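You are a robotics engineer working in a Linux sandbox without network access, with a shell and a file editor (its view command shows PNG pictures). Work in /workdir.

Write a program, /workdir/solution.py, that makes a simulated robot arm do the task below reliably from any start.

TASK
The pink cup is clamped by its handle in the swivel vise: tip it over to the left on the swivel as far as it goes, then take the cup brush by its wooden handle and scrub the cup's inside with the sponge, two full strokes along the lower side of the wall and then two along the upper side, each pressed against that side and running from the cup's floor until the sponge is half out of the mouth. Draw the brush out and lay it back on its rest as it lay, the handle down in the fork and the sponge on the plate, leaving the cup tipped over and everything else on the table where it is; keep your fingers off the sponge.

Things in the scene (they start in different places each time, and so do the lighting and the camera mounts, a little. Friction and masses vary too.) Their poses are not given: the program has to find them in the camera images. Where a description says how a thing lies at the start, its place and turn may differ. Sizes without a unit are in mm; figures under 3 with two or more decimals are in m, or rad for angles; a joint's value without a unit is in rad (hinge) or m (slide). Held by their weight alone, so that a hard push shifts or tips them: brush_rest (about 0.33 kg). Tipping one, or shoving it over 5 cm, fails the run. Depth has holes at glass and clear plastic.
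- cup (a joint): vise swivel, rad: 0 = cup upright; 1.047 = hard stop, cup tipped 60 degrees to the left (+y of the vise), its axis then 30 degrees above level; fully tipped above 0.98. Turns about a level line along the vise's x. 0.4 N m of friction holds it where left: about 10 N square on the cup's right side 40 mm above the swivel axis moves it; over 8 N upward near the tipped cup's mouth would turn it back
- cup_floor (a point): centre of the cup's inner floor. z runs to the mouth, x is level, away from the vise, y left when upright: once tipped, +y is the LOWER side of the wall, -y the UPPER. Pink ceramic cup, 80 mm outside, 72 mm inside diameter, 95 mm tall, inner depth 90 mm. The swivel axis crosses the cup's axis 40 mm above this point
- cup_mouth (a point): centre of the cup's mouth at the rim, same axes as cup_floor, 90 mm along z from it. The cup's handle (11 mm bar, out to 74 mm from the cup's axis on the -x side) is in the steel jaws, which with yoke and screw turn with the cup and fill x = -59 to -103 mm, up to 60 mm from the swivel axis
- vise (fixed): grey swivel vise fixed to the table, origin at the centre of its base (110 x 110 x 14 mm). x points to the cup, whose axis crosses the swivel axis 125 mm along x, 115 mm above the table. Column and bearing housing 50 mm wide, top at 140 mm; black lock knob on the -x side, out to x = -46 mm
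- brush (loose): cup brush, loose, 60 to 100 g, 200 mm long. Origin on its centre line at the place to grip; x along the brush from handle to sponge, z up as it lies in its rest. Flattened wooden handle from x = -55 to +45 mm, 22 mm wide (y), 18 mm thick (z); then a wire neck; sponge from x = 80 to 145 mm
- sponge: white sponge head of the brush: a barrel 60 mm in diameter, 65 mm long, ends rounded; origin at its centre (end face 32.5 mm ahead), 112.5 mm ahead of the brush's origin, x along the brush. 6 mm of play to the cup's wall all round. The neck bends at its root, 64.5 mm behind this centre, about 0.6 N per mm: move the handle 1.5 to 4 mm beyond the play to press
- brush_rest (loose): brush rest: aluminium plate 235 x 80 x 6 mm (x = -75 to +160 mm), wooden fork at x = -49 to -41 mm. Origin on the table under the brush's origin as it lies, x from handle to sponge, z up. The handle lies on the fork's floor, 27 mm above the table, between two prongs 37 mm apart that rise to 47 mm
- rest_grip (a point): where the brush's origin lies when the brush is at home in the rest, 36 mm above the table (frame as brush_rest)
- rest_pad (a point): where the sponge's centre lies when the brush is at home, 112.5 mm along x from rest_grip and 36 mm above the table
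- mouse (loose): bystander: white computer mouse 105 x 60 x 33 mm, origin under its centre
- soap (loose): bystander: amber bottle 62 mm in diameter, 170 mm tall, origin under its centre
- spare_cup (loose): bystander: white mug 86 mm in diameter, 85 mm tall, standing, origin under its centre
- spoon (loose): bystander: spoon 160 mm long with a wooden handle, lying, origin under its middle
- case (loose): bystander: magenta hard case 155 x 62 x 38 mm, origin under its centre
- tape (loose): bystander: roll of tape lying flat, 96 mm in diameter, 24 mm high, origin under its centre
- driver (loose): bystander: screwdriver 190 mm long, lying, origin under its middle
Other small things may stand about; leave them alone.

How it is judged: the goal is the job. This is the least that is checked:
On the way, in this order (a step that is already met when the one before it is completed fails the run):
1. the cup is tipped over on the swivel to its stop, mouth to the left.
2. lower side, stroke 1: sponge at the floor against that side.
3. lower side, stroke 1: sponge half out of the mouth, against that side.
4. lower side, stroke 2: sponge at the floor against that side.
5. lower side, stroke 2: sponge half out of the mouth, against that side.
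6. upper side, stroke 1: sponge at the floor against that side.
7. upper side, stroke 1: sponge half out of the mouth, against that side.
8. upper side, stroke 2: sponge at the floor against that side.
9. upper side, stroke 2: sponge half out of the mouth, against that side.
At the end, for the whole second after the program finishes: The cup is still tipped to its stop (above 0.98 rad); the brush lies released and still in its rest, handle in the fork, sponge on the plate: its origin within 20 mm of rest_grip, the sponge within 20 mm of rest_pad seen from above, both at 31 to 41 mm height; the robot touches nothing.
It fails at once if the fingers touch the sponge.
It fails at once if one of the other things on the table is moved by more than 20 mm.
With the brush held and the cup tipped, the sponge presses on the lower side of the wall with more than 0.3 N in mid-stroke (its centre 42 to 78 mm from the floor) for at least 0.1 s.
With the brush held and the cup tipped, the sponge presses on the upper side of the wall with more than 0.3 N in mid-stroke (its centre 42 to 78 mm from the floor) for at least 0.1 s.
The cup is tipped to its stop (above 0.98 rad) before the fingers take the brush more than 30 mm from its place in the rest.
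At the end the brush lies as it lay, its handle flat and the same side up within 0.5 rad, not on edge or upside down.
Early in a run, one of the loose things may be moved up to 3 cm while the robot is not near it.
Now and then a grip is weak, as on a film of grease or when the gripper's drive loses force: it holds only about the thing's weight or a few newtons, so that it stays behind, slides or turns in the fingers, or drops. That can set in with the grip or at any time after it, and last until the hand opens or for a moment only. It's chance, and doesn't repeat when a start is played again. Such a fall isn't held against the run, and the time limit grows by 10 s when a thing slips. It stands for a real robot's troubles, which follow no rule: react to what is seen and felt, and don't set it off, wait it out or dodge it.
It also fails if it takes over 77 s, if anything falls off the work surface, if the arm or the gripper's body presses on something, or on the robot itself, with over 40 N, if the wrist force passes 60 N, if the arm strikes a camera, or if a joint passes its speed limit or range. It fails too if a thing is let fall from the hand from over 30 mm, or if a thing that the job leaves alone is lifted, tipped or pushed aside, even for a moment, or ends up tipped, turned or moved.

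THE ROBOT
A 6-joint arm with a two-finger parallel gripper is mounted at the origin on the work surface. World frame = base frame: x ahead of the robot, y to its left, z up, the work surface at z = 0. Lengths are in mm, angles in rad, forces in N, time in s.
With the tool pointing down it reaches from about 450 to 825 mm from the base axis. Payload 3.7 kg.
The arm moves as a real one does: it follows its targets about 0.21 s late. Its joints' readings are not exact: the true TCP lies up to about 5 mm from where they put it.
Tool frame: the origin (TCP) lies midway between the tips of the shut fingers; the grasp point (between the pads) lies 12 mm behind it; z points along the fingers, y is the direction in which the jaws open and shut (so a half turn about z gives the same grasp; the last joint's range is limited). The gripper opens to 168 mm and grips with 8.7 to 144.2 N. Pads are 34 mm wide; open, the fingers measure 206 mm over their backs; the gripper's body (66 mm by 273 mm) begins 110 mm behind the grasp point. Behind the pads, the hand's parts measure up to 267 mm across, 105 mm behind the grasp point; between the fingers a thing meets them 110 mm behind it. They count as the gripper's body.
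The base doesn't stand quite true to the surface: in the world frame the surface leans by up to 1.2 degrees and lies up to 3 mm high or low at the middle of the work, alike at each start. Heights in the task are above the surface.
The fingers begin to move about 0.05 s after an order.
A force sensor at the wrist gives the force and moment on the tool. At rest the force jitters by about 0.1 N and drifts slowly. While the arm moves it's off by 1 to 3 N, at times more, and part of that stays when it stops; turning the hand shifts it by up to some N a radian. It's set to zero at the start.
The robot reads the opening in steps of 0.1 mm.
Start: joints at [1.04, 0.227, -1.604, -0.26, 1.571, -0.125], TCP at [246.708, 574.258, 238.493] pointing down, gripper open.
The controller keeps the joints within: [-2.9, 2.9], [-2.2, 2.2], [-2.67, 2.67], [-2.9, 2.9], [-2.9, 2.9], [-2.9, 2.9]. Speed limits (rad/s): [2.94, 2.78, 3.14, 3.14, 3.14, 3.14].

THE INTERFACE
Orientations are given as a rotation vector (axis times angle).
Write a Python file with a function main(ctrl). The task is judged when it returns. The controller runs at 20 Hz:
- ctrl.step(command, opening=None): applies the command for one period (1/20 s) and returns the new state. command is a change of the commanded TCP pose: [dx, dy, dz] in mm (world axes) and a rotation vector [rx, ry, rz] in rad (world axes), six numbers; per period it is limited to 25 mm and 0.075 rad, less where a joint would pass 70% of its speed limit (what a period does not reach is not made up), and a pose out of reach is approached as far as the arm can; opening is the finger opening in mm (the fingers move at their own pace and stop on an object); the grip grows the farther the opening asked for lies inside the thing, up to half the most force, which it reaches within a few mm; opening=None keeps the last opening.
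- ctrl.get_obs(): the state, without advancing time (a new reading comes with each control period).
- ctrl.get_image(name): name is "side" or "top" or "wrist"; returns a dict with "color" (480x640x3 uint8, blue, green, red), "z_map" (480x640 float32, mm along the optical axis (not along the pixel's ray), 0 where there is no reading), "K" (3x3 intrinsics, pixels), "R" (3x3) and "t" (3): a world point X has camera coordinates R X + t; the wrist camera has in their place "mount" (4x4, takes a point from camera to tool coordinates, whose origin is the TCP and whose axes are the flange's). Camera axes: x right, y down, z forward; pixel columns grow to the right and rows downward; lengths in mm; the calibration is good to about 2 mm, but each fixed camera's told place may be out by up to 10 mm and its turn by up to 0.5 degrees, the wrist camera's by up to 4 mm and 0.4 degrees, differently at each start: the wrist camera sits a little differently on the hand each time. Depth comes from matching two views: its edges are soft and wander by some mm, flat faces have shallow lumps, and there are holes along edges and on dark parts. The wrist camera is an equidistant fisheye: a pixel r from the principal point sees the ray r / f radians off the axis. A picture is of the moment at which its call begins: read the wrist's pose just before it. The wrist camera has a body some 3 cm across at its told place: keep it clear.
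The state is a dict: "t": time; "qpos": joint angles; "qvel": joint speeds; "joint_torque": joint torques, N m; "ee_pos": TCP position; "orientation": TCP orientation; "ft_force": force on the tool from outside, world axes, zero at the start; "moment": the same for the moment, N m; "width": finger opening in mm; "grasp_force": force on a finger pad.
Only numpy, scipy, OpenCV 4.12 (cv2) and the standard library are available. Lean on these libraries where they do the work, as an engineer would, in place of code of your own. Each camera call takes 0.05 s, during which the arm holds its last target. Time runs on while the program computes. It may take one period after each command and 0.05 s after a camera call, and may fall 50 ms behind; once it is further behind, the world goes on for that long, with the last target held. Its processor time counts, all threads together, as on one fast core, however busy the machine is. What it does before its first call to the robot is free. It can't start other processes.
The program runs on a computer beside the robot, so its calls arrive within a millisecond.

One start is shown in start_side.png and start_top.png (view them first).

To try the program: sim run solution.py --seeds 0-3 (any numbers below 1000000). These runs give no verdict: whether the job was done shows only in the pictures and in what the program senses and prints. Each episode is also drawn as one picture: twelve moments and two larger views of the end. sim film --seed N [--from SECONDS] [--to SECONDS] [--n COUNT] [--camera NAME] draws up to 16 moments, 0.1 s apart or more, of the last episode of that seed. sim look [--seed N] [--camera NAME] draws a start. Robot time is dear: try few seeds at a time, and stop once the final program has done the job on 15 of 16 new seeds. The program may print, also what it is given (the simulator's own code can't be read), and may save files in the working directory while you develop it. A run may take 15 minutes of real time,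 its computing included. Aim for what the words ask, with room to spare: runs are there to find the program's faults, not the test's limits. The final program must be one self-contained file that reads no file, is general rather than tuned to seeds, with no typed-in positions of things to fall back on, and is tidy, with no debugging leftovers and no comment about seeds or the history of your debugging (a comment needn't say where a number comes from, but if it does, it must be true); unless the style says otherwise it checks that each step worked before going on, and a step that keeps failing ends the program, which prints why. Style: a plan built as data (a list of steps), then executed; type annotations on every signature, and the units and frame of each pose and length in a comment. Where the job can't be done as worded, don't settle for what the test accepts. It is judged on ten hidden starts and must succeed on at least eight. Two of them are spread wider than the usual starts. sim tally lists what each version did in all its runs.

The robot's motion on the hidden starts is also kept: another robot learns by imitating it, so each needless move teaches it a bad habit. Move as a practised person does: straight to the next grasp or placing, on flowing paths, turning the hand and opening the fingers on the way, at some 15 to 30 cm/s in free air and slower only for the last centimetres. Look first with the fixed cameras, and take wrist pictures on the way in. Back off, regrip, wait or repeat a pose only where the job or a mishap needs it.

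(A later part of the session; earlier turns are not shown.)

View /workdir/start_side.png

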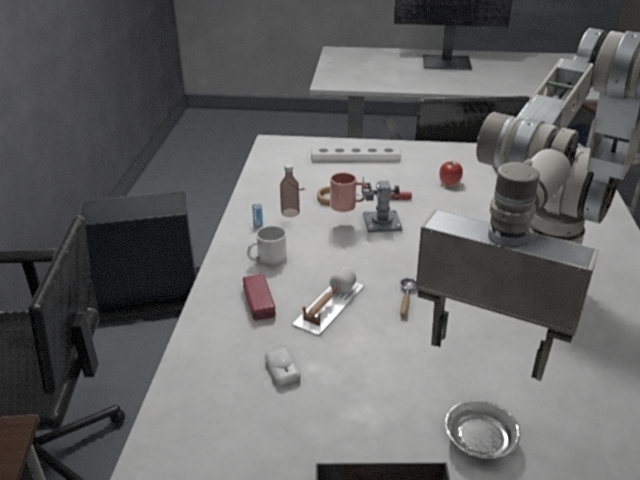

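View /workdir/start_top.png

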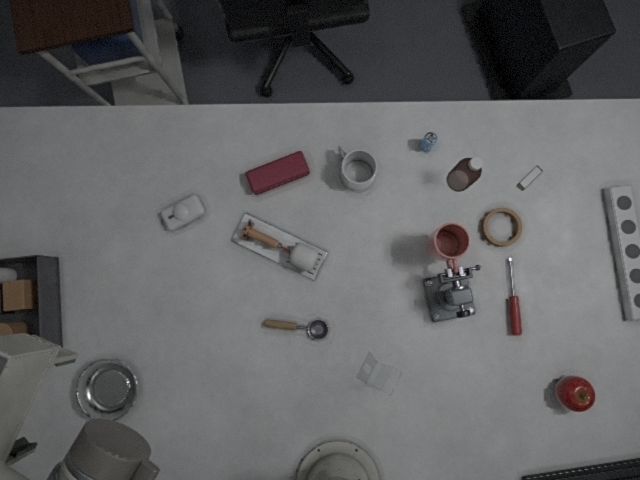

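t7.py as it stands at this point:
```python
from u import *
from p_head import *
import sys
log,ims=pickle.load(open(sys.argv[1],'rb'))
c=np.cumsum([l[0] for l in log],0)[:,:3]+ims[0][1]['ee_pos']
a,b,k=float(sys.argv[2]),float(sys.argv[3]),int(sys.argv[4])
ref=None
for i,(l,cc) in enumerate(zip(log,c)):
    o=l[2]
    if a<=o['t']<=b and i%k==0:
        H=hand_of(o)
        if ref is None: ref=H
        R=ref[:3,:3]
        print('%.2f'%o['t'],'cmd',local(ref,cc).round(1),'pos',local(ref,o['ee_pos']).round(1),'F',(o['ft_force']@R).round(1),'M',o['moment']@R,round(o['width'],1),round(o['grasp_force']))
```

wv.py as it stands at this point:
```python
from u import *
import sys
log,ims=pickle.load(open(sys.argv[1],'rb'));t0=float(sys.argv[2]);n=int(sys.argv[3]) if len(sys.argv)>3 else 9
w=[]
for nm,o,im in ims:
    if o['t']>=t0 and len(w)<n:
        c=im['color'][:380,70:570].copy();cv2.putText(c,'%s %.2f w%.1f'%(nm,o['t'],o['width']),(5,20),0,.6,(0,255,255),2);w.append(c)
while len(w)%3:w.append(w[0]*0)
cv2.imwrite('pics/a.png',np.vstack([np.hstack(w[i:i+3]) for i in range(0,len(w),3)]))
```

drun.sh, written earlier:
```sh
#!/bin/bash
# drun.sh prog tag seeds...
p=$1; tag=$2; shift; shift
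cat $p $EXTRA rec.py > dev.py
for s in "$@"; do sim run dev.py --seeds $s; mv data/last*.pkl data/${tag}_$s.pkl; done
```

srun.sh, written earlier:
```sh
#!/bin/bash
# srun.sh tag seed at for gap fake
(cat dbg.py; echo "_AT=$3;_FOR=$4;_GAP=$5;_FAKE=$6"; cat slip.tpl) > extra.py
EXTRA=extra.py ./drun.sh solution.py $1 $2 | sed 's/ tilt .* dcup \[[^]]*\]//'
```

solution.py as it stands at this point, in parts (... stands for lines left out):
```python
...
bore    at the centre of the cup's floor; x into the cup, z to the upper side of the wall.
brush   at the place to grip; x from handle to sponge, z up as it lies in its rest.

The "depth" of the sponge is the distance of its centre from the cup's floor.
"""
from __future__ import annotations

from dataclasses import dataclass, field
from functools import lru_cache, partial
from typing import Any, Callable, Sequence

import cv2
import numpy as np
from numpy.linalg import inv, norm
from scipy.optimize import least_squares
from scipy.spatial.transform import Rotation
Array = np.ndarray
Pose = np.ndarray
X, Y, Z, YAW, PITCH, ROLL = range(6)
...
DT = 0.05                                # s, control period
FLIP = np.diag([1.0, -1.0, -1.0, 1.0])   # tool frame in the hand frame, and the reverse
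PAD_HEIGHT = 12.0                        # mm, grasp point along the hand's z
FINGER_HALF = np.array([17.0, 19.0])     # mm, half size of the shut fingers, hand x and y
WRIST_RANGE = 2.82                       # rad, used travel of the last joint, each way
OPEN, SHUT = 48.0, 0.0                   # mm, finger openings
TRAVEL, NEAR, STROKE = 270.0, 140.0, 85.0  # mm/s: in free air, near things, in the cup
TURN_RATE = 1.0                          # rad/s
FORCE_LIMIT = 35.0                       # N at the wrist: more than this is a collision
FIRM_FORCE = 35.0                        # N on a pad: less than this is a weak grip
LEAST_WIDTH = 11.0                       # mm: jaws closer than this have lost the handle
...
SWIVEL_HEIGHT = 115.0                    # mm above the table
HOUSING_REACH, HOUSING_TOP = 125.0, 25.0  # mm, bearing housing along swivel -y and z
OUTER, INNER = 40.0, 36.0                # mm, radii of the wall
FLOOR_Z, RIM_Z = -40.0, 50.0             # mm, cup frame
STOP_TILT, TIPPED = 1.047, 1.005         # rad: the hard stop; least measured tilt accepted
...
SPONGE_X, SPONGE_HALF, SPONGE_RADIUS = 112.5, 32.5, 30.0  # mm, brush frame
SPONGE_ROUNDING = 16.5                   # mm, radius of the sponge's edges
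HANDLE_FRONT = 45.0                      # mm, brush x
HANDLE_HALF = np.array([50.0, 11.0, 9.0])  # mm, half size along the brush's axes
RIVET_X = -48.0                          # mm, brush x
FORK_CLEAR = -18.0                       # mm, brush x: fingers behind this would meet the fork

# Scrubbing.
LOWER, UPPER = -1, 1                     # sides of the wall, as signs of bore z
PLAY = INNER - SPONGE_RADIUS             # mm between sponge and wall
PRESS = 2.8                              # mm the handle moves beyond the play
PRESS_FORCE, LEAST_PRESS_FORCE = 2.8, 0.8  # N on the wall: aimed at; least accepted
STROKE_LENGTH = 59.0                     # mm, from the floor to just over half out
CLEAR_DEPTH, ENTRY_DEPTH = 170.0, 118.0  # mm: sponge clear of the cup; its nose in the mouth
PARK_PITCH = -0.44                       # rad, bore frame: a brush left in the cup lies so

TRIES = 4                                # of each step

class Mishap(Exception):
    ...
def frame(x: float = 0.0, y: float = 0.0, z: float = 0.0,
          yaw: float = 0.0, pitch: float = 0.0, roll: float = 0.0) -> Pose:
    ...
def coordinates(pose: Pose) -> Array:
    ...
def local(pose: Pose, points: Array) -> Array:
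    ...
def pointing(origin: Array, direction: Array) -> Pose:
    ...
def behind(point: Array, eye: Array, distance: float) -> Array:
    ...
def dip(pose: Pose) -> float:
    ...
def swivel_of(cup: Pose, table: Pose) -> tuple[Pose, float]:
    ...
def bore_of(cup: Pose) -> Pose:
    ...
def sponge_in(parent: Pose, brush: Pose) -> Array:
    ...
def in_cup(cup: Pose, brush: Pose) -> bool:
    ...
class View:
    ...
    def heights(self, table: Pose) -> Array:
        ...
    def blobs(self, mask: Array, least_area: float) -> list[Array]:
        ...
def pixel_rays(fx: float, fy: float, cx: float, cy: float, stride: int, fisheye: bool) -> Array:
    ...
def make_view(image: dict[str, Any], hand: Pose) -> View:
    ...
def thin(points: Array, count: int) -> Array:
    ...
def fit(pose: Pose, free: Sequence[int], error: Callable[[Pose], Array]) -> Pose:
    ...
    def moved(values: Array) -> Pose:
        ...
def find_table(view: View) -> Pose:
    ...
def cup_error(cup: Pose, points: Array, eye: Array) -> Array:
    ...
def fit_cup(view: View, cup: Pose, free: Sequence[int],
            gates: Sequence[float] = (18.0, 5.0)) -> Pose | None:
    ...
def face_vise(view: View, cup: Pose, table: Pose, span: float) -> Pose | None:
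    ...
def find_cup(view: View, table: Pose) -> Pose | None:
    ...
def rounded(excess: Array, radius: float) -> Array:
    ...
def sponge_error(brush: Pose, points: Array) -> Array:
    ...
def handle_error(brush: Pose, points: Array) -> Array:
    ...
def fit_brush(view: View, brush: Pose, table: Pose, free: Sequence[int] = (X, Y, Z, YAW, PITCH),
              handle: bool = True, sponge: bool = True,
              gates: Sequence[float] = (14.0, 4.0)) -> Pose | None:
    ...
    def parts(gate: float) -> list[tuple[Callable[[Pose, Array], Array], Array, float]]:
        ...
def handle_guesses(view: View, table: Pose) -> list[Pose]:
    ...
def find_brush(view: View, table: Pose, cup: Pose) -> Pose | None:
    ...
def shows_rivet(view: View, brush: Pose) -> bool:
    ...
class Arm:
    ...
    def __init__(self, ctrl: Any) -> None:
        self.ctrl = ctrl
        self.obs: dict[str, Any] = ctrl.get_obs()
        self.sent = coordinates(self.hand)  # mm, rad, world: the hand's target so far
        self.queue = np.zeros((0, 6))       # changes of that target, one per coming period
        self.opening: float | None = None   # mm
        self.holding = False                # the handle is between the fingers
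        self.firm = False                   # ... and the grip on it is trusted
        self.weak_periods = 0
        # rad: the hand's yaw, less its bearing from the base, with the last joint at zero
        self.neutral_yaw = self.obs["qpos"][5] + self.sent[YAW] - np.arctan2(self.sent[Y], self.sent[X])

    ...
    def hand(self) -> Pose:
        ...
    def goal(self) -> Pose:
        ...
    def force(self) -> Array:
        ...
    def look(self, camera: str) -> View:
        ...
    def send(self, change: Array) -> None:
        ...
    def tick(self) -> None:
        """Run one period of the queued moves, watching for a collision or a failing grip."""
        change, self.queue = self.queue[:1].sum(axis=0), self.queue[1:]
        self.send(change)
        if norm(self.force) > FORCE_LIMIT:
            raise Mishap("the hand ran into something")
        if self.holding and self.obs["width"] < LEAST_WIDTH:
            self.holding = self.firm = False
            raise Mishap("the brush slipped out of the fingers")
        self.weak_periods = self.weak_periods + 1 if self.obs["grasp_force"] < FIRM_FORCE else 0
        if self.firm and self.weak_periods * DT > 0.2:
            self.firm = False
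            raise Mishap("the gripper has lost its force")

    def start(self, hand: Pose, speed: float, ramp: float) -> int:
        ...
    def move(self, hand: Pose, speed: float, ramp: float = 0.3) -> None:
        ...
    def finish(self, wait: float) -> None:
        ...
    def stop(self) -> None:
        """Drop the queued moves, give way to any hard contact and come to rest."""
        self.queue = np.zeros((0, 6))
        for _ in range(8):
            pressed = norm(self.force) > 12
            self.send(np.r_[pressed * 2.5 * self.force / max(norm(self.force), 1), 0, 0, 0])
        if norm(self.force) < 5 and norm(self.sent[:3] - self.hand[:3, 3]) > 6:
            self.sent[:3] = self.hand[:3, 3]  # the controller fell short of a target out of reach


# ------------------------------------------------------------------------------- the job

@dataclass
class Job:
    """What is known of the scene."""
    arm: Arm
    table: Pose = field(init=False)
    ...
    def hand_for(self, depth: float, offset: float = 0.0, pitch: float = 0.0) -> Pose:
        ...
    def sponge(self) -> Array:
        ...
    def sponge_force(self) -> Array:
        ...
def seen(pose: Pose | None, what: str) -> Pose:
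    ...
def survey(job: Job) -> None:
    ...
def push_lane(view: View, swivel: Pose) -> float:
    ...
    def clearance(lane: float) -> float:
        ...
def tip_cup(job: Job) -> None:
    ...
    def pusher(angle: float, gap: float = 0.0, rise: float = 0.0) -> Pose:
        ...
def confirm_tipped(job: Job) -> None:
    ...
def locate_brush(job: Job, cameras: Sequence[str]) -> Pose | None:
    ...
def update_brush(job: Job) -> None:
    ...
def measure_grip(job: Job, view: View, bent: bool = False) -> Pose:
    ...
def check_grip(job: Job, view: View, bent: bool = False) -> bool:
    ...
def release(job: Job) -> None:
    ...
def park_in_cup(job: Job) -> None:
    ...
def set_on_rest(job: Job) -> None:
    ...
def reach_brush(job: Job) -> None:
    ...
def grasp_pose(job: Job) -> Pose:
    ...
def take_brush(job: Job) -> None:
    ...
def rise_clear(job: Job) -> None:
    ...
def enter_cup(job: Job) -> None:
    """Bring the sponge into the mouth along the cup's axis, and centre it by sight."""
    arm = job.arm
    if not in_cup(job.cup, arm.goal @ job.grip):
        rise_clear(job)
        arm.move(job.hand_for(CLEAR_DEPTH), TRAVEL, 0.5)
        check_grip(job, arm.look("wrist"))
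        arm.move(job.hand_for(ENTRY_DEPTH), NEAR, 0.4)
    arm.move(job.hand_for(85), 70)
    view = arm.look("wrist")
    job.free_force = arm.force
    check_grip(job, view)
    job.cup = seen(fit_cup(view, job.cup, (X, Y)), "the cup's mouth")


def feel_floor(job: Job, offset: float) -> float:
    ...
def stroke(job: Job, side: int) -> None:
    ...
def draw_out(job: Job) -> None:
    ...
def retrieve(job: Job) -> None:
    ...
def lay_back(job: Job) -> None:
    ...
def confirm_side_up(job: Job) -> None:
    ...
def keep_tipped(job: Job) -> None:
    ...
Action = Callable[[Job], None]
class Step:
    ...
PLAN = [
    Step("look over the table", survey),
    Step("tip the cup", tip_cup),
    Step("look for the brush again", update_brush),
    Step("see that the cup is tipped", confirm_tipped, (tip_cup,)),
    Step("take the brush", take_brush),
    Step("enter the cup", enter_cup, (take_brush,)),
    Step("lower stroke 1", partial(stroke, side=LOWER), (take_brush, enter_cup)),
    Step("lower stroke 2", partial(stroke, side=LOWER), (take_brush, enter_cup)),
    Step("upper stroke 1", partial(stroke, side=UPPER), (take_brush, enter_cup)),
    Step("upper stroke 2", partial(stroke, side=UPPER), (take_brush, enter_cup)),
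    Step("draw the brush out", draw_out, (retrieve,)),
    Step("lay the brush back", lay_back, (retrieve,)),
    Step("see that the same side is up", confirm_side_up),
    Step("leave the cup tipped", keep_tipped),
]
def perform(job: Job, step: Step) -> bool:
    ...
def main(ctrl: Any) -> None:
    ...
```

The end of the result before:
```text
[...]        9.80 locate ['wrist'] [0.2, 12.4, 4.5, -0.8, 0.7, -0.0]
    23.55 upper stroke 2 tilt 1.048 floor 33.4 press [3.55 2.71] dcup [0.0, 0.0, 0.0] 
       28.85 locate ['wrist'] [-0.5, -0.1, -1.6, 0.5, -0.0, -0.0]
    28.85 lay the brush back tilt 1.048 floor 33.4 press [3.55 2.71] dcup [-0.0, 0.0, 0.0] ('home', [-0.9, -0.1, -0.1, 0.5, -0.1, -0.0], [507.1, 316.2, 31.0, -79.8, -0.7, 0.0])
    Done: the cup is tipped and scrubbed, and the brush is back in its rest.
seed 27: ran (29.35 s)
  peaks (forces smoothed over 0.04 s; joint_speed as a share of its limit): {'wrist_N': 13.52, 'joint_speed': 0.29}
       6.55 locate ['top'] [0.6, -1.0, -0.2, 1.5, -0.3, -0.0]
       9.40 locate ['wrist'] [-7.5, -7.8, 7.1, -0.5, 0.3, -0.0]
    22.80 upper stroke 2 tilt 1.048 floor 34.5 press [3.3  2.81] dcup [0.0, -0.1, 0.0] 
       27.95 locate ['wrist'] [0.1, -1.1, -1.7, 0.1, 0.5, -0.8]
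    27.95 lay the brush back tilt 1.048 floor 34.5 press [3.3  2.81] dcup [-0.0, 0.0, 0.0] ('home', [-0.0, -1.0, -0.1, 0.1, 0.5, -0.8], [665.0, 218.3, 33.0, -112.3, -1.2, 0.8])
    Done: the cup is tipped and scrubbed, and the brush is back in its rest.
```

```bash
cd /workdir; sed -n '/^seed 23: ran/,/^seed 23 drawn/p' b.log | cut -c1-140; python3 t7.py data/b_23.pkl 12.5 16.2 2 | cut -c1-110; echo; python3 t7.py data/b_23.pkl 19 21.7 2 | cut -c1-110; python3 wv.py data/b_23.pkl 11 6
```

View /workdir/pics/a.png

```text
seed 23: ran (34.75 s)
  peaks (forces smoothed over 0.04 s; joint_speed as a share of its limit): {'wrist_N': 38.91, 'joint_speed': 0.26}
  printed:
    0.00 look over the table tilt 0.000 floor None press [2.8 2.8] dcup None 
    6.65 tip the cup tilt 0.000 floor None press [2.8 2.8] dcup [-2.0, -0.3, 0.6] 
       6.65 locate ['top'] [3.8, -1.8, 0.4, -0.2, 0.5, -0.0]
    6.65 look for the brush again tilt 0.000 floor None press [2.8 2.8] dcup [0.0, 0.0, 0.0] 
    7.15 see that the cup is tipped tilt 1.039 floor None press [2.8 2.8] dcup [0.0, 0.0, 0.0] 
       8.85 locate ['wrist'] [-10.4, -2.3, 3.8, 1.8, 1.4, -0.0]
       10.65 grip [1.2, 0.2, 10.2, -0.1, 0.2, -0.0]  21.8 72
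    10.65 take the brush tilt 1.039 floor None press [2.8 2.8] dcup [0.0, 0.0, 0.0] 
       11.85 grip [1.4, 0.4, 10.2, -0.1, 0.3, -0.0]  21.8 72
       12.80 grip [2.0, -0.0, 8.7, -0.7, 3.3, -0.0]  21.8 72
    12.80 enter the cup tilt 1.039 floor None press [2.8 2.8] dcup [0.6, 0.4, 0.0] 
    15.0 s, lower stroke 1: the hand ran into something
       16.20 grip [0.7, 0.5, 8.8, -0.2, 3.5, -0.0]  21.8 72
       19.50 grip [2.2, 0.5, 8.7, -0.2, 3.8, -0.0] bent 21.8 72
    19.50 lower stroke 1 tilt 1.039 floor 33.7 press [3.29 2.8 ] dcup [-0.1, 0.1, -0.0] 
       21.65 grip [2.4, 0.5, 8.7, -0.2, 3.5, -0.0] bent 21.8 72
    21.6 s, lower stroke 2: the stroke fell short
       22.35 grip [2.3, 0.1, 8.7, -0.1, 3.0, -0.0]  21.8 72
       24.40 grip [2.2, 0.1, 8.7, -0.1, 3.5, -0.0] bent 21.8 72
    24.40 lower stroke 2 tilt 1.046 floor 33.7 press [3.32 2.8 ] dcup [0.1, 0.1, 0.0] 
       26.60 grip [2.4, 0.1, 8.7, -0.1, 3.8, -0.0] bent 21.8 72
    26.60 upper stroke 1 tilt 1.044 floor 33.7 press [3.32 3.02] dcup [-0.0, -0.0, -0.0] 
       28.75 grip [2.4, 0.1, 8.7, -0.1, 3.8, -0.0] bent 21.8 72
    28.75 upper stroke 2 tilt 1.042 floor 33.7 press [3.32 3.13] dcup [-0.0, -0.1, -0.0] 
       29.55 grip [2.4, -0.4, 8.7, 0.1, 3.8, 0.0]  21.8 72
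    29.55 draw the brush out tilt 1.042 floor 33.7 press [3.32 3.13] dcup [0.0, -0.0, 0.0] 
       30.40 grip [2.2, -0.1, 8.6, -0.1, 3.7, -0.0]  21.8 72
       33.35 locate ['wrist'] [-0.1, -0.4, -1.8, 0.0, 0.4, -0.5]
    33.35 lay the brush back tilt 1.042 floor 33.7 press [3.32 3.13] dcup [0.0, -0.0, 0.0] ('home', [-0.3, -0.0, -0.3, -0.0, 0.4, -0.5], [64
    33.40 see that the same side is up tilt 1.042 floor 33.7 press [3.32 3.13] dcup [0.0, -0.0, 0.0] 
    33.40 leave the cup tipped tilt 1.042 floor 33.7 press [3.32 3.13] dcup [0.0, -0.0, 0.0] 
    Done: the cup is tipped and scrubbed, and the brush is back in its rest.
seed 23 drawn, picture: /workdir/pics/film_35_23.png
12.50 cmd [25.3 -0.8  0.2] pos [0. 0. 0.] F [ 1.9 -0.7  1.2] M [ 0.   -1.49 -0.02] 21.8 72
12.60 cmd [35.4 -0.8  0. ] pos [12.9 -0.2  1.4] F [ 2.1 -1.2  0.3] M [-0.01 -1.47 -0.03] 21.8 72
12.70 cmd [42.8 -0.8 -0.1] pos [23.8 -0.6  0.8] F [ 2.3 -1.3  0.2] M [ 0.   -1.47 -0.02] 21.8 72
12.80 cmd [49.4 -0.8 -0.3] pos [28.4  1.   0.8] F [-25.7  -1.9   9.2] M [-0.18  5.64 -0.13] 21.8 72
12.95 cmd [57.4 -0.8 -0.9] pos [42.4  0.2  1.1] F [ 2.3 -1.4  2.1] M [-0.   -1.61 -0.02] 21.8 72
13.05 cmd [67.4 -0.6 -2.1] pos [49.3 -0.2  0.4] F [ 0.3 -2.2  0.8] M [ 0.   -1.36 -0.03] 21.8 72
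13.15 cmd [76.2 -0.5 -3.5] pos [57.5 -0.2 -0.3] F [ 0.5 -1.7  1.7] M [ 0.01 -1.35 -0.03] 21.8 72
13.25 cmd [84.4 -0.4 -4.9] pos [66.7 -0.2 -1.7] F [ 0.6 -2.1  2.6] M [-0.   -1.32 -0.03] 21.8 72
13.35 cmd [92.6 -0.2 -6.3] pos [75.4 -0.1 -3.1] F [-0.5 -1.6  3.8] M [-0.01 -1.28 -0.03] 21.8 72
13.45 cmd [100.8  -0.1  -7.6] pos [83.8 -0.  -4.5] F [-0.4 -1.9  2.9] M [-0.01 -1.24 -0.04] 21.8 72
13.55 cmd [104.9  -0.   -8.1] pos [91.9  0.  -5.8] F [-0.2 -0.7  4. ] M [-0.   -1.25 -0.03] 21.8 72
13.65 cmd [105.9  -0.   -8.1] pos [98.8 -0.  -7. ] F [ 0.8 -1.3  3.2] M [ 0.01 -1.31 -0.02] 21.8 72
13.75 cmd [106.9  -0.   -8.2] pos [102.8  -0.1  -7.6] F [-0.1 -1.6  3.6] M [-0.   -1.28 -0.02] 21.8 72
13.85 cmd [107.9  -0.   -8.2] pos [104.7   0.1  -7.6] F [-0.4 -1.4  3.8] M [-0.02 -1.24 -0.05] 21.8 72
13.95 cmd [108.9  -0.   -8.2] pos [106.    0.1  -7.6] F [-0.4 -1.7  4. ] M [-0.02 -1.21 -0.04] 21.8 72
14.05 cmd [109.9  -0.   -8.2] pos [107.1   0.1  -7.7] F [-0.7 -1.7  3.8] M [ 0.01 -1.21 -0.04] 21.8 72
14.15 cmd [110.9  -0.   -8.2] pos [108.3  -0.   -7.9] F [-0.9 -1.6  3.9] M [ 0.03 -1.22 -0.01] 21.8 72
14.25 cmd [111.9  -0.   -8.3] pos [109.4  -0.2  -8.1] F [-0.6 -1.5  4. ] M [ 0.05 -1.21 -0.01] 21.8 72
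14.35 cmd [112.9  -0.   -8.3] pos [109.6   0.   -8.2] F [-7.6 -2.6  6.5] M [-0.29  0.58 -0.11] 21.8 72
14.45 cmd [113.9  -0.   -8.3] pos [109.7   0.3  -8.2] F [-11.2  -3.    7.9] M [-0.45  1.42 -0.14] 21.8 72
14.55 cmd [114.9  -0.   -8.3] pos [109.8   0.7  -8.2] F [-14.6  -3.5   8.7] M [-0.58  2.33 -0.16] 21.8 72
14.65 cmd [115.9  -0.   -8.3] pos [109.8   1.1  -8.2] F [-17.8  -3.    9.6] M [-0.43  3.14 -0.15] 21.8 72
14.75 cmd [116.9  -0.   -8.4] pos [109.9   1.5  -8.1] F [-21.2  -3.8  10.5] M [-0.64  4.08 -0.2 ] 21.8 72
14.85 cmd [117.9  -0.   -8.4] pos [109.9   1.8  -8.1] F [-25.9  -5.9  12.7] M [-1.33  5.19 -0.34] 21.8 72
14.95 cmd [118.9  -0.   -8.4] pos [110.    2.3  -8. ] F [-29.1  -6.3  13.7] M [-1.45  6.08 -0.38] 21.8 72
15.05 cmd [117.2  -0.6  -7.3] pos [110.1   2.6  -8. ] F [-33.1  -8.3  16.1] M [-2.02  7.12 -0.49] 21.8 72
15.15 cmd [112.8  -1.7  -5.2] pos [110.1   2.7  -7.9] F [-32.6  -7.3  14.7] M [-1.72  6.97 -0.43] 21.8 72
15.25 cmd [108.3  -2.5  -3.4] pos [109.9   1.8  -7. ] F [-19.9  -1.9   3.8] M [-0.15  4.15 -0.11] 21.8 72
15.35 cmd [103.4  -3.1  -2.4] pos [109.9  -0.3  -5.4] F [-6.2 -1.1  1.9] M [ 0.11  0.48 -0.01] 21.8 72
15.45 cmd [102.9  -3.1  -2.3] pos [109.   -2.4  -3.9] F [ 1.6 -2.4 -0.2] M [-0.03 -1.37 -0.02] 21.8 72
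15.55 cmd [100.1  -3.   -2. ] pos [105.9  -3.   -2.8] F [ 0.5 -1.7 -0.5] M [ 0.01 -1.25 -0.03] 21.8 72
15.65 cmd [95.2 -2.9 -1.4] pos [103.3  -3.1  -2.2] F [ 1.4 -1.6 -0.6] M [ 0.01 -1.3  -0.03] 21.8 72
15.75 cmd [88.7 -2.7 -0.7] pos [99.7 -3.2 -2.1] F [ 1.6 -1.8 -0.1] M [ 0.01 -1.34 -0.04] 21.8 72
15.85 cmd [82.2 -2.5  0.1] pos [94.6 -3.3 -1.7] F [ 1.3 -1.3 -0.4] M [ 0.02 -1.33 -0.04] 21.8 72
15.95 cmd [75.6 -2.3  0.9] pos [88.3 -3.3 -1.2] F [ 0.6 -2.  -0.7] M [ 0.01 -1.3  -0.03] 21.8 72
16.05 cmd [69.1 -2.2  1.6] pos [81.6 -2.9 -0.1] F [ 1.6 -1.7 -0.6] M [ 0.01 -1.28 -0.03] 21.8 72
16.15 cmd [62.5 -2.   2.4] pos [75.1 -2.5  1. ] F [ 1.5 -1.  -0.4] M [ 0.02 -1.28 -0.05] 21.8 72

19.00 cmd [-16.2  -0.2   0.4] pos [0. 0. 0.] F [ 2.2 -1.3  0.5] M [ 0.07 -1.52 -0.02] 21.8 72
19.10 cmd [-24.5  -0.1   1. ] pos [-8.4  0.   0.5] F [ 2.3 -0.8  0.4] M [ 0.04 -1.52 -0.03] 21.8 72
19.20 cmd [-32.8  -0.1   1.5] pos [-16.7   0.    0.9] F [ 1.5 -1.6  0.8] M [ 0.04 -1.52 -0.03] 21.8 72
19.30 cmd [-38.1  -0.1   1.8] pos [-25.    0.    1.4] F [ 1.6 -1.1  0.3] M [ 0.04 -1.46 -0.03] 21.8 72
19.40 cmd [-39.1  -0.1   1.9] pos [-32.3  -0.1   1.7] F [ 0.9 -1.1 -0.7] M [ 0.03 -1.39 -0.04] 21.8 72
19.50 cmd [-39.1  -0.1   1.9] pos [-36.9  -0.2   1.9] F [ 0.8 -1.3  0.1] M [ 0.03 -1.36 -0.03] 21.8 72
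19.65 cmd [-36.1  -0.1   1.6] pos [-38.6  -0.3   1.8] F [ 1.5 -1.2  0.2] M [ 0.05 -1.44 -0.01] 21.8 72
19.75 cmd [-29.1  -0.1   1.1] pos [-38.5  -0.3   1.9] F [ 0.2 -1.4  0.3] M [ 0.07 -1.18 -0.02] 21.8 72
19.85 cmd [-21.2  -0.2   0.5] pos [-35.9  -0.2   2. ] F [ 0.4 -2.3  0.6] M [ 0.01 -1.16 -0.02] 21.8 72
19.95 cmd [-13.2  -0.2  -0.1] pos [-29.7   0.1   1.8] F [ 0.1 -1.1  0.8] M [ 0.01 -1.21 -0.03] 21.8 72
20.05 cmd [-5.2 -0.3 -0.8] pos [-21.5   0.2   1.2] F [ 0.7 -2.4  0.2] M [ 0.02 -1.24 -0.03] 21.8 72
20.15 cmd [ 2.4 -0.3 -1.3] pos [-13.3   0.2   0.6] F [-0.  -2.   1.1] M [ 0.06 -1.24 -0.02] 21.8 72
20.25 cmd [ 8.6 -0.4 -1.8] pos [-5.5  0.1 -0.1] F [ 0.4 -1.6  1.5] M [ 0.11 -1.24 -0.  ] 21.8 72
20.35 cmd [13.7 -0.4 -2.1] pos [ 1.6 -0.1 -0.8] F [ 1.2 -0.7  2.3] M [ 0.19 -1.25  0.02] 21.8 72
20.45 cmd [18.1 -0.4 -2.4] pos [ 7.7 -0.4 -1.6] F [-0.  -0.4  2.7] M [ 0.27 -1.23  0.05] 21.8 72
20.55 cmd [20.  -0.4 -2.5] pos [12.9 -0.7 -2.2] F [ 0.2 -0.5  3.1] M [ 0.33 -1.22  0.08] 21.8 72
20.65 cmd [20.  -0.4 -2.5] pos [16.7 -0.6 -2.3] F [ 0.4 -0.6  2.9] M [ 0.32 -1.26  0.07] 21.8 72
20.75 cmd [16.9 -0.4 -2.3] pos [18.5 -0.6 -2.3] F [ 0.4 -0.6  2.5] M [ 0.29 -1.26  0.06] 21.8 72
20.85 cmd [ 9.5 -0.4 -1.8] pos [18.6 -0.6 -2.3] F [ 1.9 -0.8  1.7] M [ 0.25 -1.62  0.05] 21.8 72
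20.95 cmd [ 1.  -0.3 -1.3] pos [16.1 -0.3 -2. ] F [ 2.9 -0.9  1.4] M [ 0.19 -1.81  0.02] 21.8 72
21.05 cmd [-7.4 -0.3 -0.8] pos [ 9.3  0.  -1.1] F [ 2.2 -1.   0.4] M [ 0.08 -1.63 -0.02] 21.8 72
21.15 cmd [-15.9  -0.3  -0.2] pos [ 0.4  0.2 -0.4] F [ 1.9 -1.9  0.4] M [ 0.03 -1.56 -0.02] 21.8 72
21.25 cmd [-24.3  -0.2   0.3] pos [-8.2  0.1  0. ] F [ 2.2 -1.6  0.1] M [ 0.05 -1.58 -0.02] 21.8 72
21.35 cmd [-32.8  -0.2   0.8] pos [-16.6   0.    0.4] F [ 2.8 -1.1  1.1] M [ 0.06 -1.6  -0.02] 21.8 72
21.45 cmd [-38.1  -0.2   1.2] pos [-24.9  -0.    0.8] F [ 1.7 -1.9  0.8] M [ 0.05 -1.53 -0.02] 21.8 72
21.55 cmd [-39.1  -0.2   1.2] pos [-32.3  -0.1   1.1] F [ 1.7 -1.3  0.2] M [ 0.03 -1.46 -0.03] 21.8 72
21.65 cmd [-39.1  -0.2   1.2] pos [-37.   -0.2   1.3] F [ 1.3 -1.5  0.4] M [ 0.03 -1.42 -0.03] 21.8 72
```

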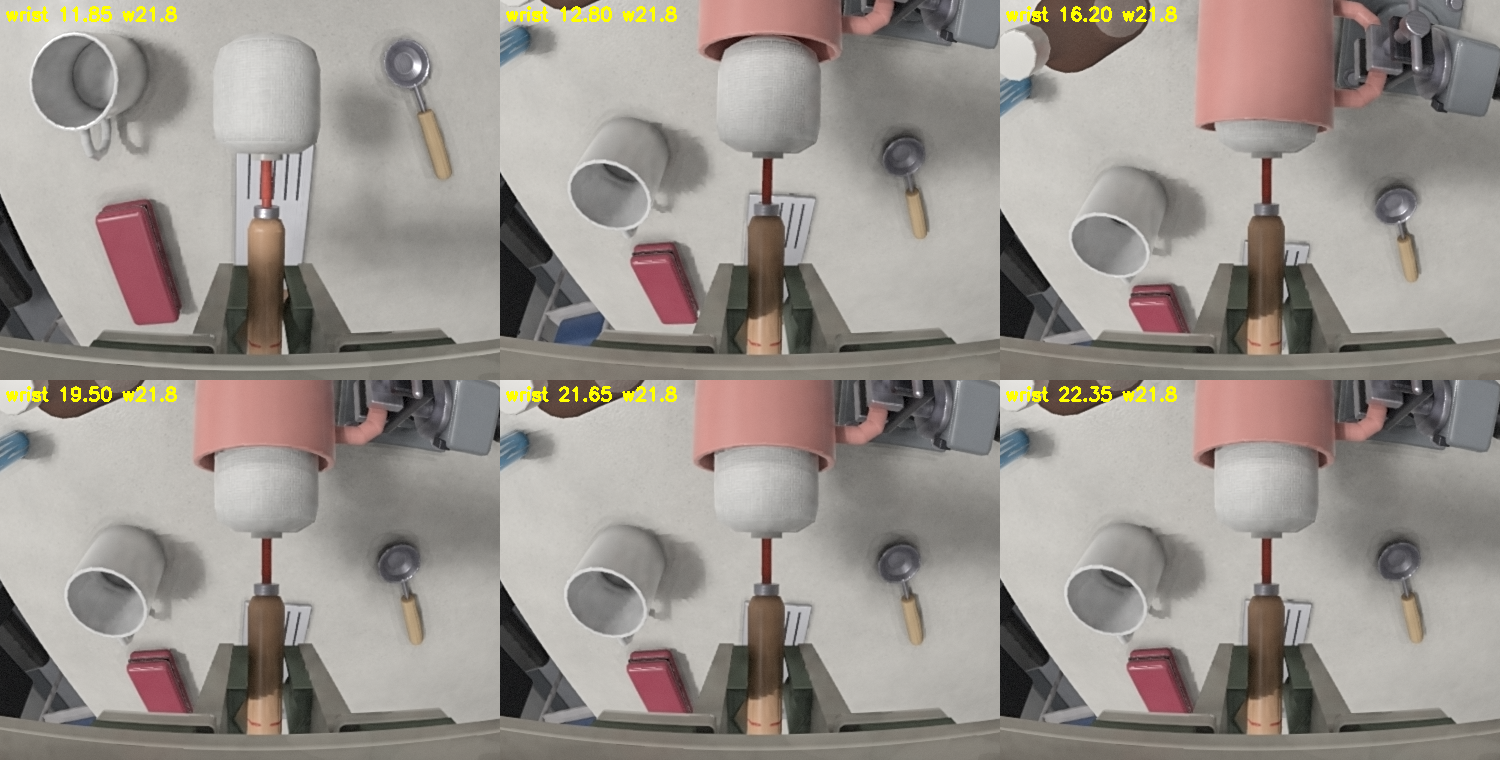

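```bash
cd /workdir; python3 - <<'E'
s=open('solution.py').read()
def rep(a,b):
    global s
    assert s.count(a)==1,a
    s=s.replace(a,b)
a=s.index('        for _ in range(8):\n            pressed');b=s.index('# ------------------------------------------------------------------------------- the job')
s=s[:a]+'''        for period in range(30):
            pressed = norm(self.force) > 12
            self.send(np.r_[pressed * 2.5 * self.force / max(norm(self.force), 1), 0, 0, 0])
            if period >= 5 and not pressed and norm(self.obs["qvel"]) < 0.03:
                break
        if norm(self.force) < 5 and norm(self.sent[:3] - self.hand[:3, 3]) > 10:
            self.sent[:3] = self.hand[:3, 3]  # the controller fell short of a target out of reach


'''+s[b:]
rep('''        self.weak_periods = 0
''','''        self.weak_periods = 0
        self.forces: deque[Array] = deque(maxlen=11)  # N, world: the latest readings
''')
rep('''        self.send(change)
''','''        self.send(change)
        self.forces.append(self.force)
''')
rep("from dataclasses","from collections import deque\nfrom dataclasses")
rep('''        check_grip(job, arm.look("wrist"))
        arm.move(job.hand_for(ENTRY_DEPTH), NEAR, 0.4)
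    arm.move(job.hand_for(85), 70)
    view = arm.look("wrist")
    job.free_force = arm.force
''','''        arm.move(job.hand_for(ENTRY_DEPTH + 18), NEAR * 0.8)
        check_grip(job, arm.look("wrist"))
        arm.move(job.hand_for(ENTRY_DEPTH), STROKE)
        arm.move(job.hand_for(85), 70)
    else:
        arm.move(job.hand_for(95), 70, 0.2)
        arm.finish(0.4)
    view = arm.look("wrist")
    job.free_force = np.median(arm.forces, axis=0)
''')
rep("LEAST_PRESS_FORCE = 2.8, 0.8","LEAST_PRESS_FORCE = 2.5, 0.8")
open('solution.py','w').write(s)
E
python3 - <<'E'
import pickle,glob,numpy as np
for f in sorted(glob.glob('/workdir/data/[ab]_*.pkl')+glob.glob('/workdir/data/w[35]*.pkl')):
    log,ims=pickle.load(open(f,'rb'))
    d=[(round(l[2]['t'],2),round(l[2]['grasp_force'],1)) for l in log if l[1]==0 and 21<l[2]['width']<22.1 and l[2]['grasp_force']<68]
    print(f[-9:],d[:14])
E
EXTRA=dbg.py ./drun.sh solution.py c 30 31 32 33 34 35 > c.log; grep -E "^seed.*ran|peaks|[0-9] s, [a-z]|Done|Stop|LANE|locate \['top|Error|upper stroke 2 t" c.log | cut -c1-200
```

```text
a/a_0.pkl []
a/a_1.pkl []
a/a_4.pkl []
a/a_5.pkl []
a/a_7.pkl []
a/a_9.pkl []
/b_20.pkl []
/b_21.pkl []
/b_22.pkl []
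/b_23.pkl [(12.4, 40.6), (12.45, 8.0)]
/b_24.pkl []
/b_25.pkl []
/b_26.pkl []
/b_27.pkl [(12.95, 40.6)]
/w3_8.pkl [(20.05, 40.6), (20.1, 8.4), (20.15, 5.9), (20.2, 5.6), (20.25, 5.6), (20.3, 5.6), (20.35, 5.6), (20.4, 5.6), (20.45, 5.6), (20.5, 5.6), (20.55, 5.6), (20.6, 5.6)]
/w5_7.pkl []
seed 30: ran (29.96 s, 0.06 s of it while the program computed)
  peaks (forces smoothed over 0.04 s; joint_speed as a share of its limit): {'wrist_N': 17.51, 'joint_speed': 0.26}
       5.91 locate ['top'] [-1.4, -2.5, -1.4, 1.7, -0.4, 0.0]
    14.0 s, lower stroke 1: the brush shifted in the fingers
    24.16 upper stroke 2 tilt 1.050 floor 34.0 press [3.35 2.32] dcup [0.1, -0.1, 0.0] 
    Done: the cup is tipped and scrubbed, and the brush is back in its rest.
seed 31: ran (29.95 s)
  peaks (forces smoothed over 0.04 s; joint_speed as a share of its limit): {'wrist_N': 15.79, 'joint_speed': 0.22}
       6.90 locate ['top'] [-2.2, -0.5, -0.0, -0.0, -0.2, 0.0]
    23.40 upper stroke 2 tilt 1.048 floor 33.2 press [3.36 2.2 ] dcup [0.1, -0.1, 0.0] 
    Done: the cup is tipped and scrubbed, and the brush is back in its rest.
seed 32: ran (30.75 s, 0.05 s of it while the program computed)
  peaks (forces smoothed over 0.04 s; joint_speed as a share of its limit): {'wrist_N': 17.8, 'joint_speed': 0.2}
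       6.85 locate ['top'] [0.3, 0.5, 0.1, -0.3, 0.1, 0.0]
    24.05 upper stroke 2 tilt 1.059 floor 32.2 press [3.35 2.43] dcup [0.1, 0.2, 0.0] 
    Done: the cup is tipped and scrubbed, and the brush is back in its rest.
seed 33: ran (29.25 s)
  peaks (forces smoothed over 0.04 s; joint_speed as a share of its limit): {'wrist_N': 12.82, 'joint_speed': 0.3}
       6.70 locate ['top'] [-4.5, 3.2, 1.3, -2.4, 0.4, 0.0]
    22.90 upper stroke 2 tilt 1.037 floor 32.1 press [3.17 2.45] dcup [-0.0, 0.0, 0.0] 
    Done: the cup is tipped and scrubbed, and the brush is back in its rest.
seed 34: ran (27.7 s)
  peaks (forces smoothed over 0.04 s; joint_speed as a share of its limit): {'wrist_N': 14.77, 'joint_speed': 0.29}
       6.55 locate ['top'] [-1.4, -2.8, 0.7, 1.4, 0.4, -0.0]
    21.80 upper stroke 2 tilt 1.050 floor 32.3 press [3.54 2.1 ] dcup [0.0, 0.1, 0.0] 
    Done: the cup is tipped and scrubbed, and the brush is back in its rest.
seed 35: ran (29.95 s)
  peaks (forces smoothed over 0.04 s; joint_speed as a share of its limit): {'wrist_N': 15.61, 'joint_speed': 0.29}
       6.70 locate ['top'] [0.4, -1.8, -1.1, 2.7, -0.9, 0.0]
    23.35 upper stroke 2 tilt 1.055 floor 33.9 press [3.17 2.36] dcup [-0.1, 0.0, -0.0] 
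    Done: the cup is tipped and scrubbed, and the brush is back in its rest.
```

```bash
cd /workdir; sed -n '/^seed 30: ran/,/^seed 30 drawn/p' c.log | cut -c1-110 | sed -n 10,26p; python3 t7.py data/c_30.pkl 11.8 14.2 3 | cut -c1-120; ./srun.sh x1 11 8.5 99 21.97 0 | cut -c1-120| tail -n +9; ./srun.sh x2 2 0.9 99 21.97 1 | cut -c1-120| sed '3,8d'
```

```text
       9.41 grip [-0.0, 1.2, 10.2, -0.3, 0.4, -0.0]  21.8 72
    9.41 take the brush tilt 1.051 floor None press [2.8 2.8] dcup [0.0, -0.0, -0.0] 
       10.66 grip [0.1, 0.5, 10.4, 0.0, 0.4, 0.0]  21.8 72
       11.46 grip [0.8, 0.8, 10.2, -0.1, 0.3, -0.0]  21.8 72
    11.46 enter the cup tilt 1.051 floor None press [2.8 2.8] dcup [0.2, -0.8, -0.0] 
       13.96 grip [2.2, 0.7, 8.6, -0.1, -2.4, 0.0] bent 21.8 72
    14.0 s, lower stroke 1: the brush shifted in the fingers
       15.06 grip [2.6, 0.7, 8.6, 0.2, -2.3, -0.0]  21.8 72
       17.66 grip [2.3, 0.7, 8.6, 0.2, -2.3, -0.0] bent 21.8 72
    17.66 lower stroke 1 tilt 1.049 floor 34.0 press [3.15 2.8 ] dcup [0.1, 0.3, 0.0] 
       19.81 grip [2.4, 0.7, 8.6, 0.2, -2.4, -0.0] bent 21.8 72
    19.81 lower stroke 2 tilt 1.049 floor 34.0 press [3.35 2.8 ] dcup [-0.0, -0.1, 0.0] 
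       22.01 grip [2.3, 0.7, 8.6, 0.2, -2.2, -0.0] bent 21.8 72
    22.01 upper stroke 1 tilt 1.052 floor 34.0 press [3.35 2.54] dcup [0.1, 0.2, 0.0] 
       24.16 grip [2.8, 0.7, 8.6, 0.2, -2.4, -0.0] bent 21.8 72
    24.16 upper stroke 2 tilt 1.050 floor 34.0 press [3.35 2.32] dcup [0.1, -0.1, 0.0] 
       24.96 grip [2.3, 0.4, 8.7, 0.4, -2.2, -0.0]  21.8 72
11.91 cmd [17.4 -0.6 -3.4] pos [0. 0. 0.] F [ 0.3 -0.9 -0.9] M [ 0.01 -1.41 -0.02] 21.8 72
12.06 cmd [29.6 -0.8 -5.8] pos [13.1 -0.4 -2.5] F [ 0.6  0.2 -0.1] M [ 0.   -1.41 -0.  ] 21.8 72
12.21 cmd [37.7 -1.  -7.1] pos [25.1 -0.5 -4.6] F [-0.1  0.3  1.3] M [-0.   -1.38  0.01] 21.8 72
12.36 cmd [39.2 -1.  -7.1] pos [34.2 -0.7 -6.1] F [ 0.1 -0.   2.1] M [ 0.   -1.39 -0.01] 21.8 72
12.51 cmd [40.7 -1.  -7.1] pos [37.6 -0.7 -6.4] F [-0.8 -0.1  2.6] M [-0.   -1.29 -0.02] 21.8 72
12.66 cmd [42.2 -1.  -7.1] pos [39.2 -0.9 -6.6] F [-1.2  0.3  3. ] M [ 0.01 -1.27  0.  ] 21.8 72
12.81 cmd [43.7 -1.  -7.1] pos [41.  -1.2 -7. ] F [-0.9  0.7  3.2] M [ 0.06 -1.26  0.01] 21.8 72
12.96 cmd [41.3 -1.  -7.1] pos [41.8 -0.8 -7.1] F [-8.2 -0.7  4.1] M [-0.33  0.59 -0.07] 21.8 72
13.11 cmd [35. -1. -7.] pos [41.7 -0.8 -7.1] F [-3.1 -0.1  3.7] M [-0.19 -0.77 -0.04] 21.8 72
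13.26 cmd [22.5 -1.  -6.9] pos [38.5 -0.9 -6.8] F [2.5 0.  1.4] M [ 0.02 -2.01 -0.01] 21.8 72
13.41 cmd [10.  -1.  -6.8] pos [26.4 -0.8 -6.7] F [-0.  -0.3 -0.9] M [ 0.   -1.44 -0.  ] 22.0 5
13.56 cmd [-2.6 -1.  -6.7] pos [13.4 -0.7 -6.4] F [ 1.2  1.  -0.3] M [ 0.01 -1.42 -0.02] 21.8 72
13.71 cmd [-14.1  -0.9  -6.6] pos [ 1.  -0.8 -6.4] F [ 0.6  0.7 -1.2] M [-0.02 -1.44 -0.01] 21.8 72
13.86 cmd [-17.2  -0.9  -6.6] pos [-10.5  -0.7  -6.3] F [ 0.2  0.3 -0.8] M [-0.   -1.31 -0.02] 21.8 72
14.06 cmd [-17.2  -0.9  -6.6] pos [-16.7  -0.8  -6.2] F [ 0.5  0.3 -0.6] M [-0.   -1.36 -0.02] 21.8 72
       9.50 locate ['wrist'] [-5.4, 10.0, 6.8, -0.3, 1.6, -0.1]
       11.30 grip [0.8, -0.8, 10.4, 0.2, 0.3, 0.0]  21.8 72
    11.30 take the brush 
       13.10 grip [1.0, -0.5, 10.4, 0.0, 0.3, 0.0]  21.8 72
       13.90 grip [1.6, -0.8, 10.4, 0.3, 0.3, 0.0]  21.8 72
    13.90 enter the cup 
       16.30 grip [0.9, -0.8, 10.4, 0.3, 0.2, 0.0] bent 21.8 72
    16.30 lower stroke 1 
       18.45 grip [0.7, -0.8, 10.4, 0.3, 0.0, 0.0] bent 21.8 72
    18.45 lower stroke 2 
    19.7 s, upper stroke 1: the gripper has lost its force
       20.00 grip [0.5, -0.6, 9.5, -1.6, 6.5, -0.2]  22.0 1
       [loose until 21.55 from 19.30]
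       22.65 locate ['wrist', 'top'] [-0.0, -0.7, 0.7, 1.8, 1.7, -0.2]
       22.90 locate ['wrist'] [0.2, 0.1, 0.1, 2.2, -0.4, 0.0]
       25.95 grip [1.2, -0.9, 10.9, -0.5, 0.2, -0.0]  21.8 72
       26.65 grip [1.0, -0.2, 11.0, -0.9, 0.2, -0.0]  21.8 72
       29.15 grip [1.1, -0.2, 11.0, -0.9, 0.3, -0.0] bent 21.8 72
    29.15 upper stroke 1 
       31.30 grip [1.1, -0.2, 11.0, -0.9, 0.0, -0.0] bent 21.8 72
    31.30 upper stroke 2 
       32.05 grip [0.9, -0.6, 10.9, -0.5, 0.2, -0.0]  21.8 72
    32.05 draw the brush out 
       33.15 grip [1.1, -0.8, 10.9, -0.4, 0.2, -0.0]  21.8 72
       36.10 locate ['wrist'] [-0.0, 0.0, -1.4, 0.3, 0.4, -0.1]
    36.10 lay the brush back ('home', [-0.4, 0.1, 0.1, 0.3, 0.4, -0.1], [629.3, 161.5, 33.4, -101.5, -1.0, 0.2])
    36.15 see that the same side is up 
    36.15 leave the cup tipped 
    Done: the cup is tipped and scrubbed, and the brush is back in its rest.
seed 11 drawn, picture: /workdir/pics/film_46_11.png
1 run
seed 2: ran (42.45 s)
  peaks (forces smoothed over 0.04 s; joint_speed as a share of its limit): {'wrist_N': 15.22, 'joint_speed': 0.31}
       9.30 locate ['wrist'] [-4.4, -3.8, -2.1, -2.3, 1.2, -0.0]
       11.20 grip [0.6, -0.2, 10.5, 0.0, 0.3, 0.0]  21.8 72
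    11.20 take the brush 
       13.15 grip [-8.2, -1.0, -3.8, 0.8, 77.8, 0.8]  22.0 72
    13.2 s, enter the cup: the grip is weak: the brush slid 17 mm and turned 1.35 rad
       13.65 grip [-5.5, -0.9, -3.9, 0.3, 69.7, 0.3]  22.0 72
       16.75 grip [-7.2, -0.6, -4.8, 0.0, 75.2, 0.0]  22.0 72
       [loose until 21.25 from 11.60]
       22.35 locate ['wrist', 'top'] [-15.7, -0.1, -1.8, -0.1, 0.1, -0.8]
       22.55 locate ['wrist'] [0.3, -0.7, -0.1, 0.3, -0.0, 0.0]
       24.40 grip [0.3, -0.3, 10.5, 0.0, 0.3, 0.0]  21.8 72
       26.40 grip [0.2, -0.3, 10.5, 0.0, 0.3, 0.0]  21.8 72
       27.20 grip [0.6, -0.4, 10.4, 0.1, 0.2, 0.0]  21.8 72
    27.20 enter the cup 
       29.60 grip [0.1, -0.4, 10.5, 0.1, 0.3, 0.0] bent 21.8 72
    29.60 lower stroke 1 
       31.75 grip [0.6, -0.4, 10.4, 0.1, 0.3, 0.0] bent 21.8 72
    31.75 lower stroke 2 
       33.95 grip [-0.2, -0.4, 10.5, 0.1, 0.4, 0.0] bent 21.8 72
    33.95 upper stroke 1 
       36.10 grip [0.5, -0.4, 10.4, 0.1, 0.4, 0.0] bent 21.8 72
    36.10 upper stroke 2 
       36.90 grip [0.2, -0.0, 10.5, -0.1, 0.2, -0.0]  21.8 72
    36.90 draw the brush out 
       38.10 grip [0.1, -0.1, 10.4, 0.1, 0.2, 0.0]  21.8 72
       41.05 locate ['wrist'] [0.2, -1.5, -1.5, 0.4, 0.0, -0.8]
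    41.05 lay the brush back ('home', [-0.2, -1.6, -0.0, 0.4, -0.0, -0.8], [576.3, 190.6, 32.8, -112.6, -0.6, 0.8])
    41.10 see that the same side is up 
    41.10 leave the cup tipped 
    Done: the cup is tipped and scrubbed, and the brush is back in its rest.
seed 2 drawn, picture: /workdir/pics/film_47_2.png
1 run
```

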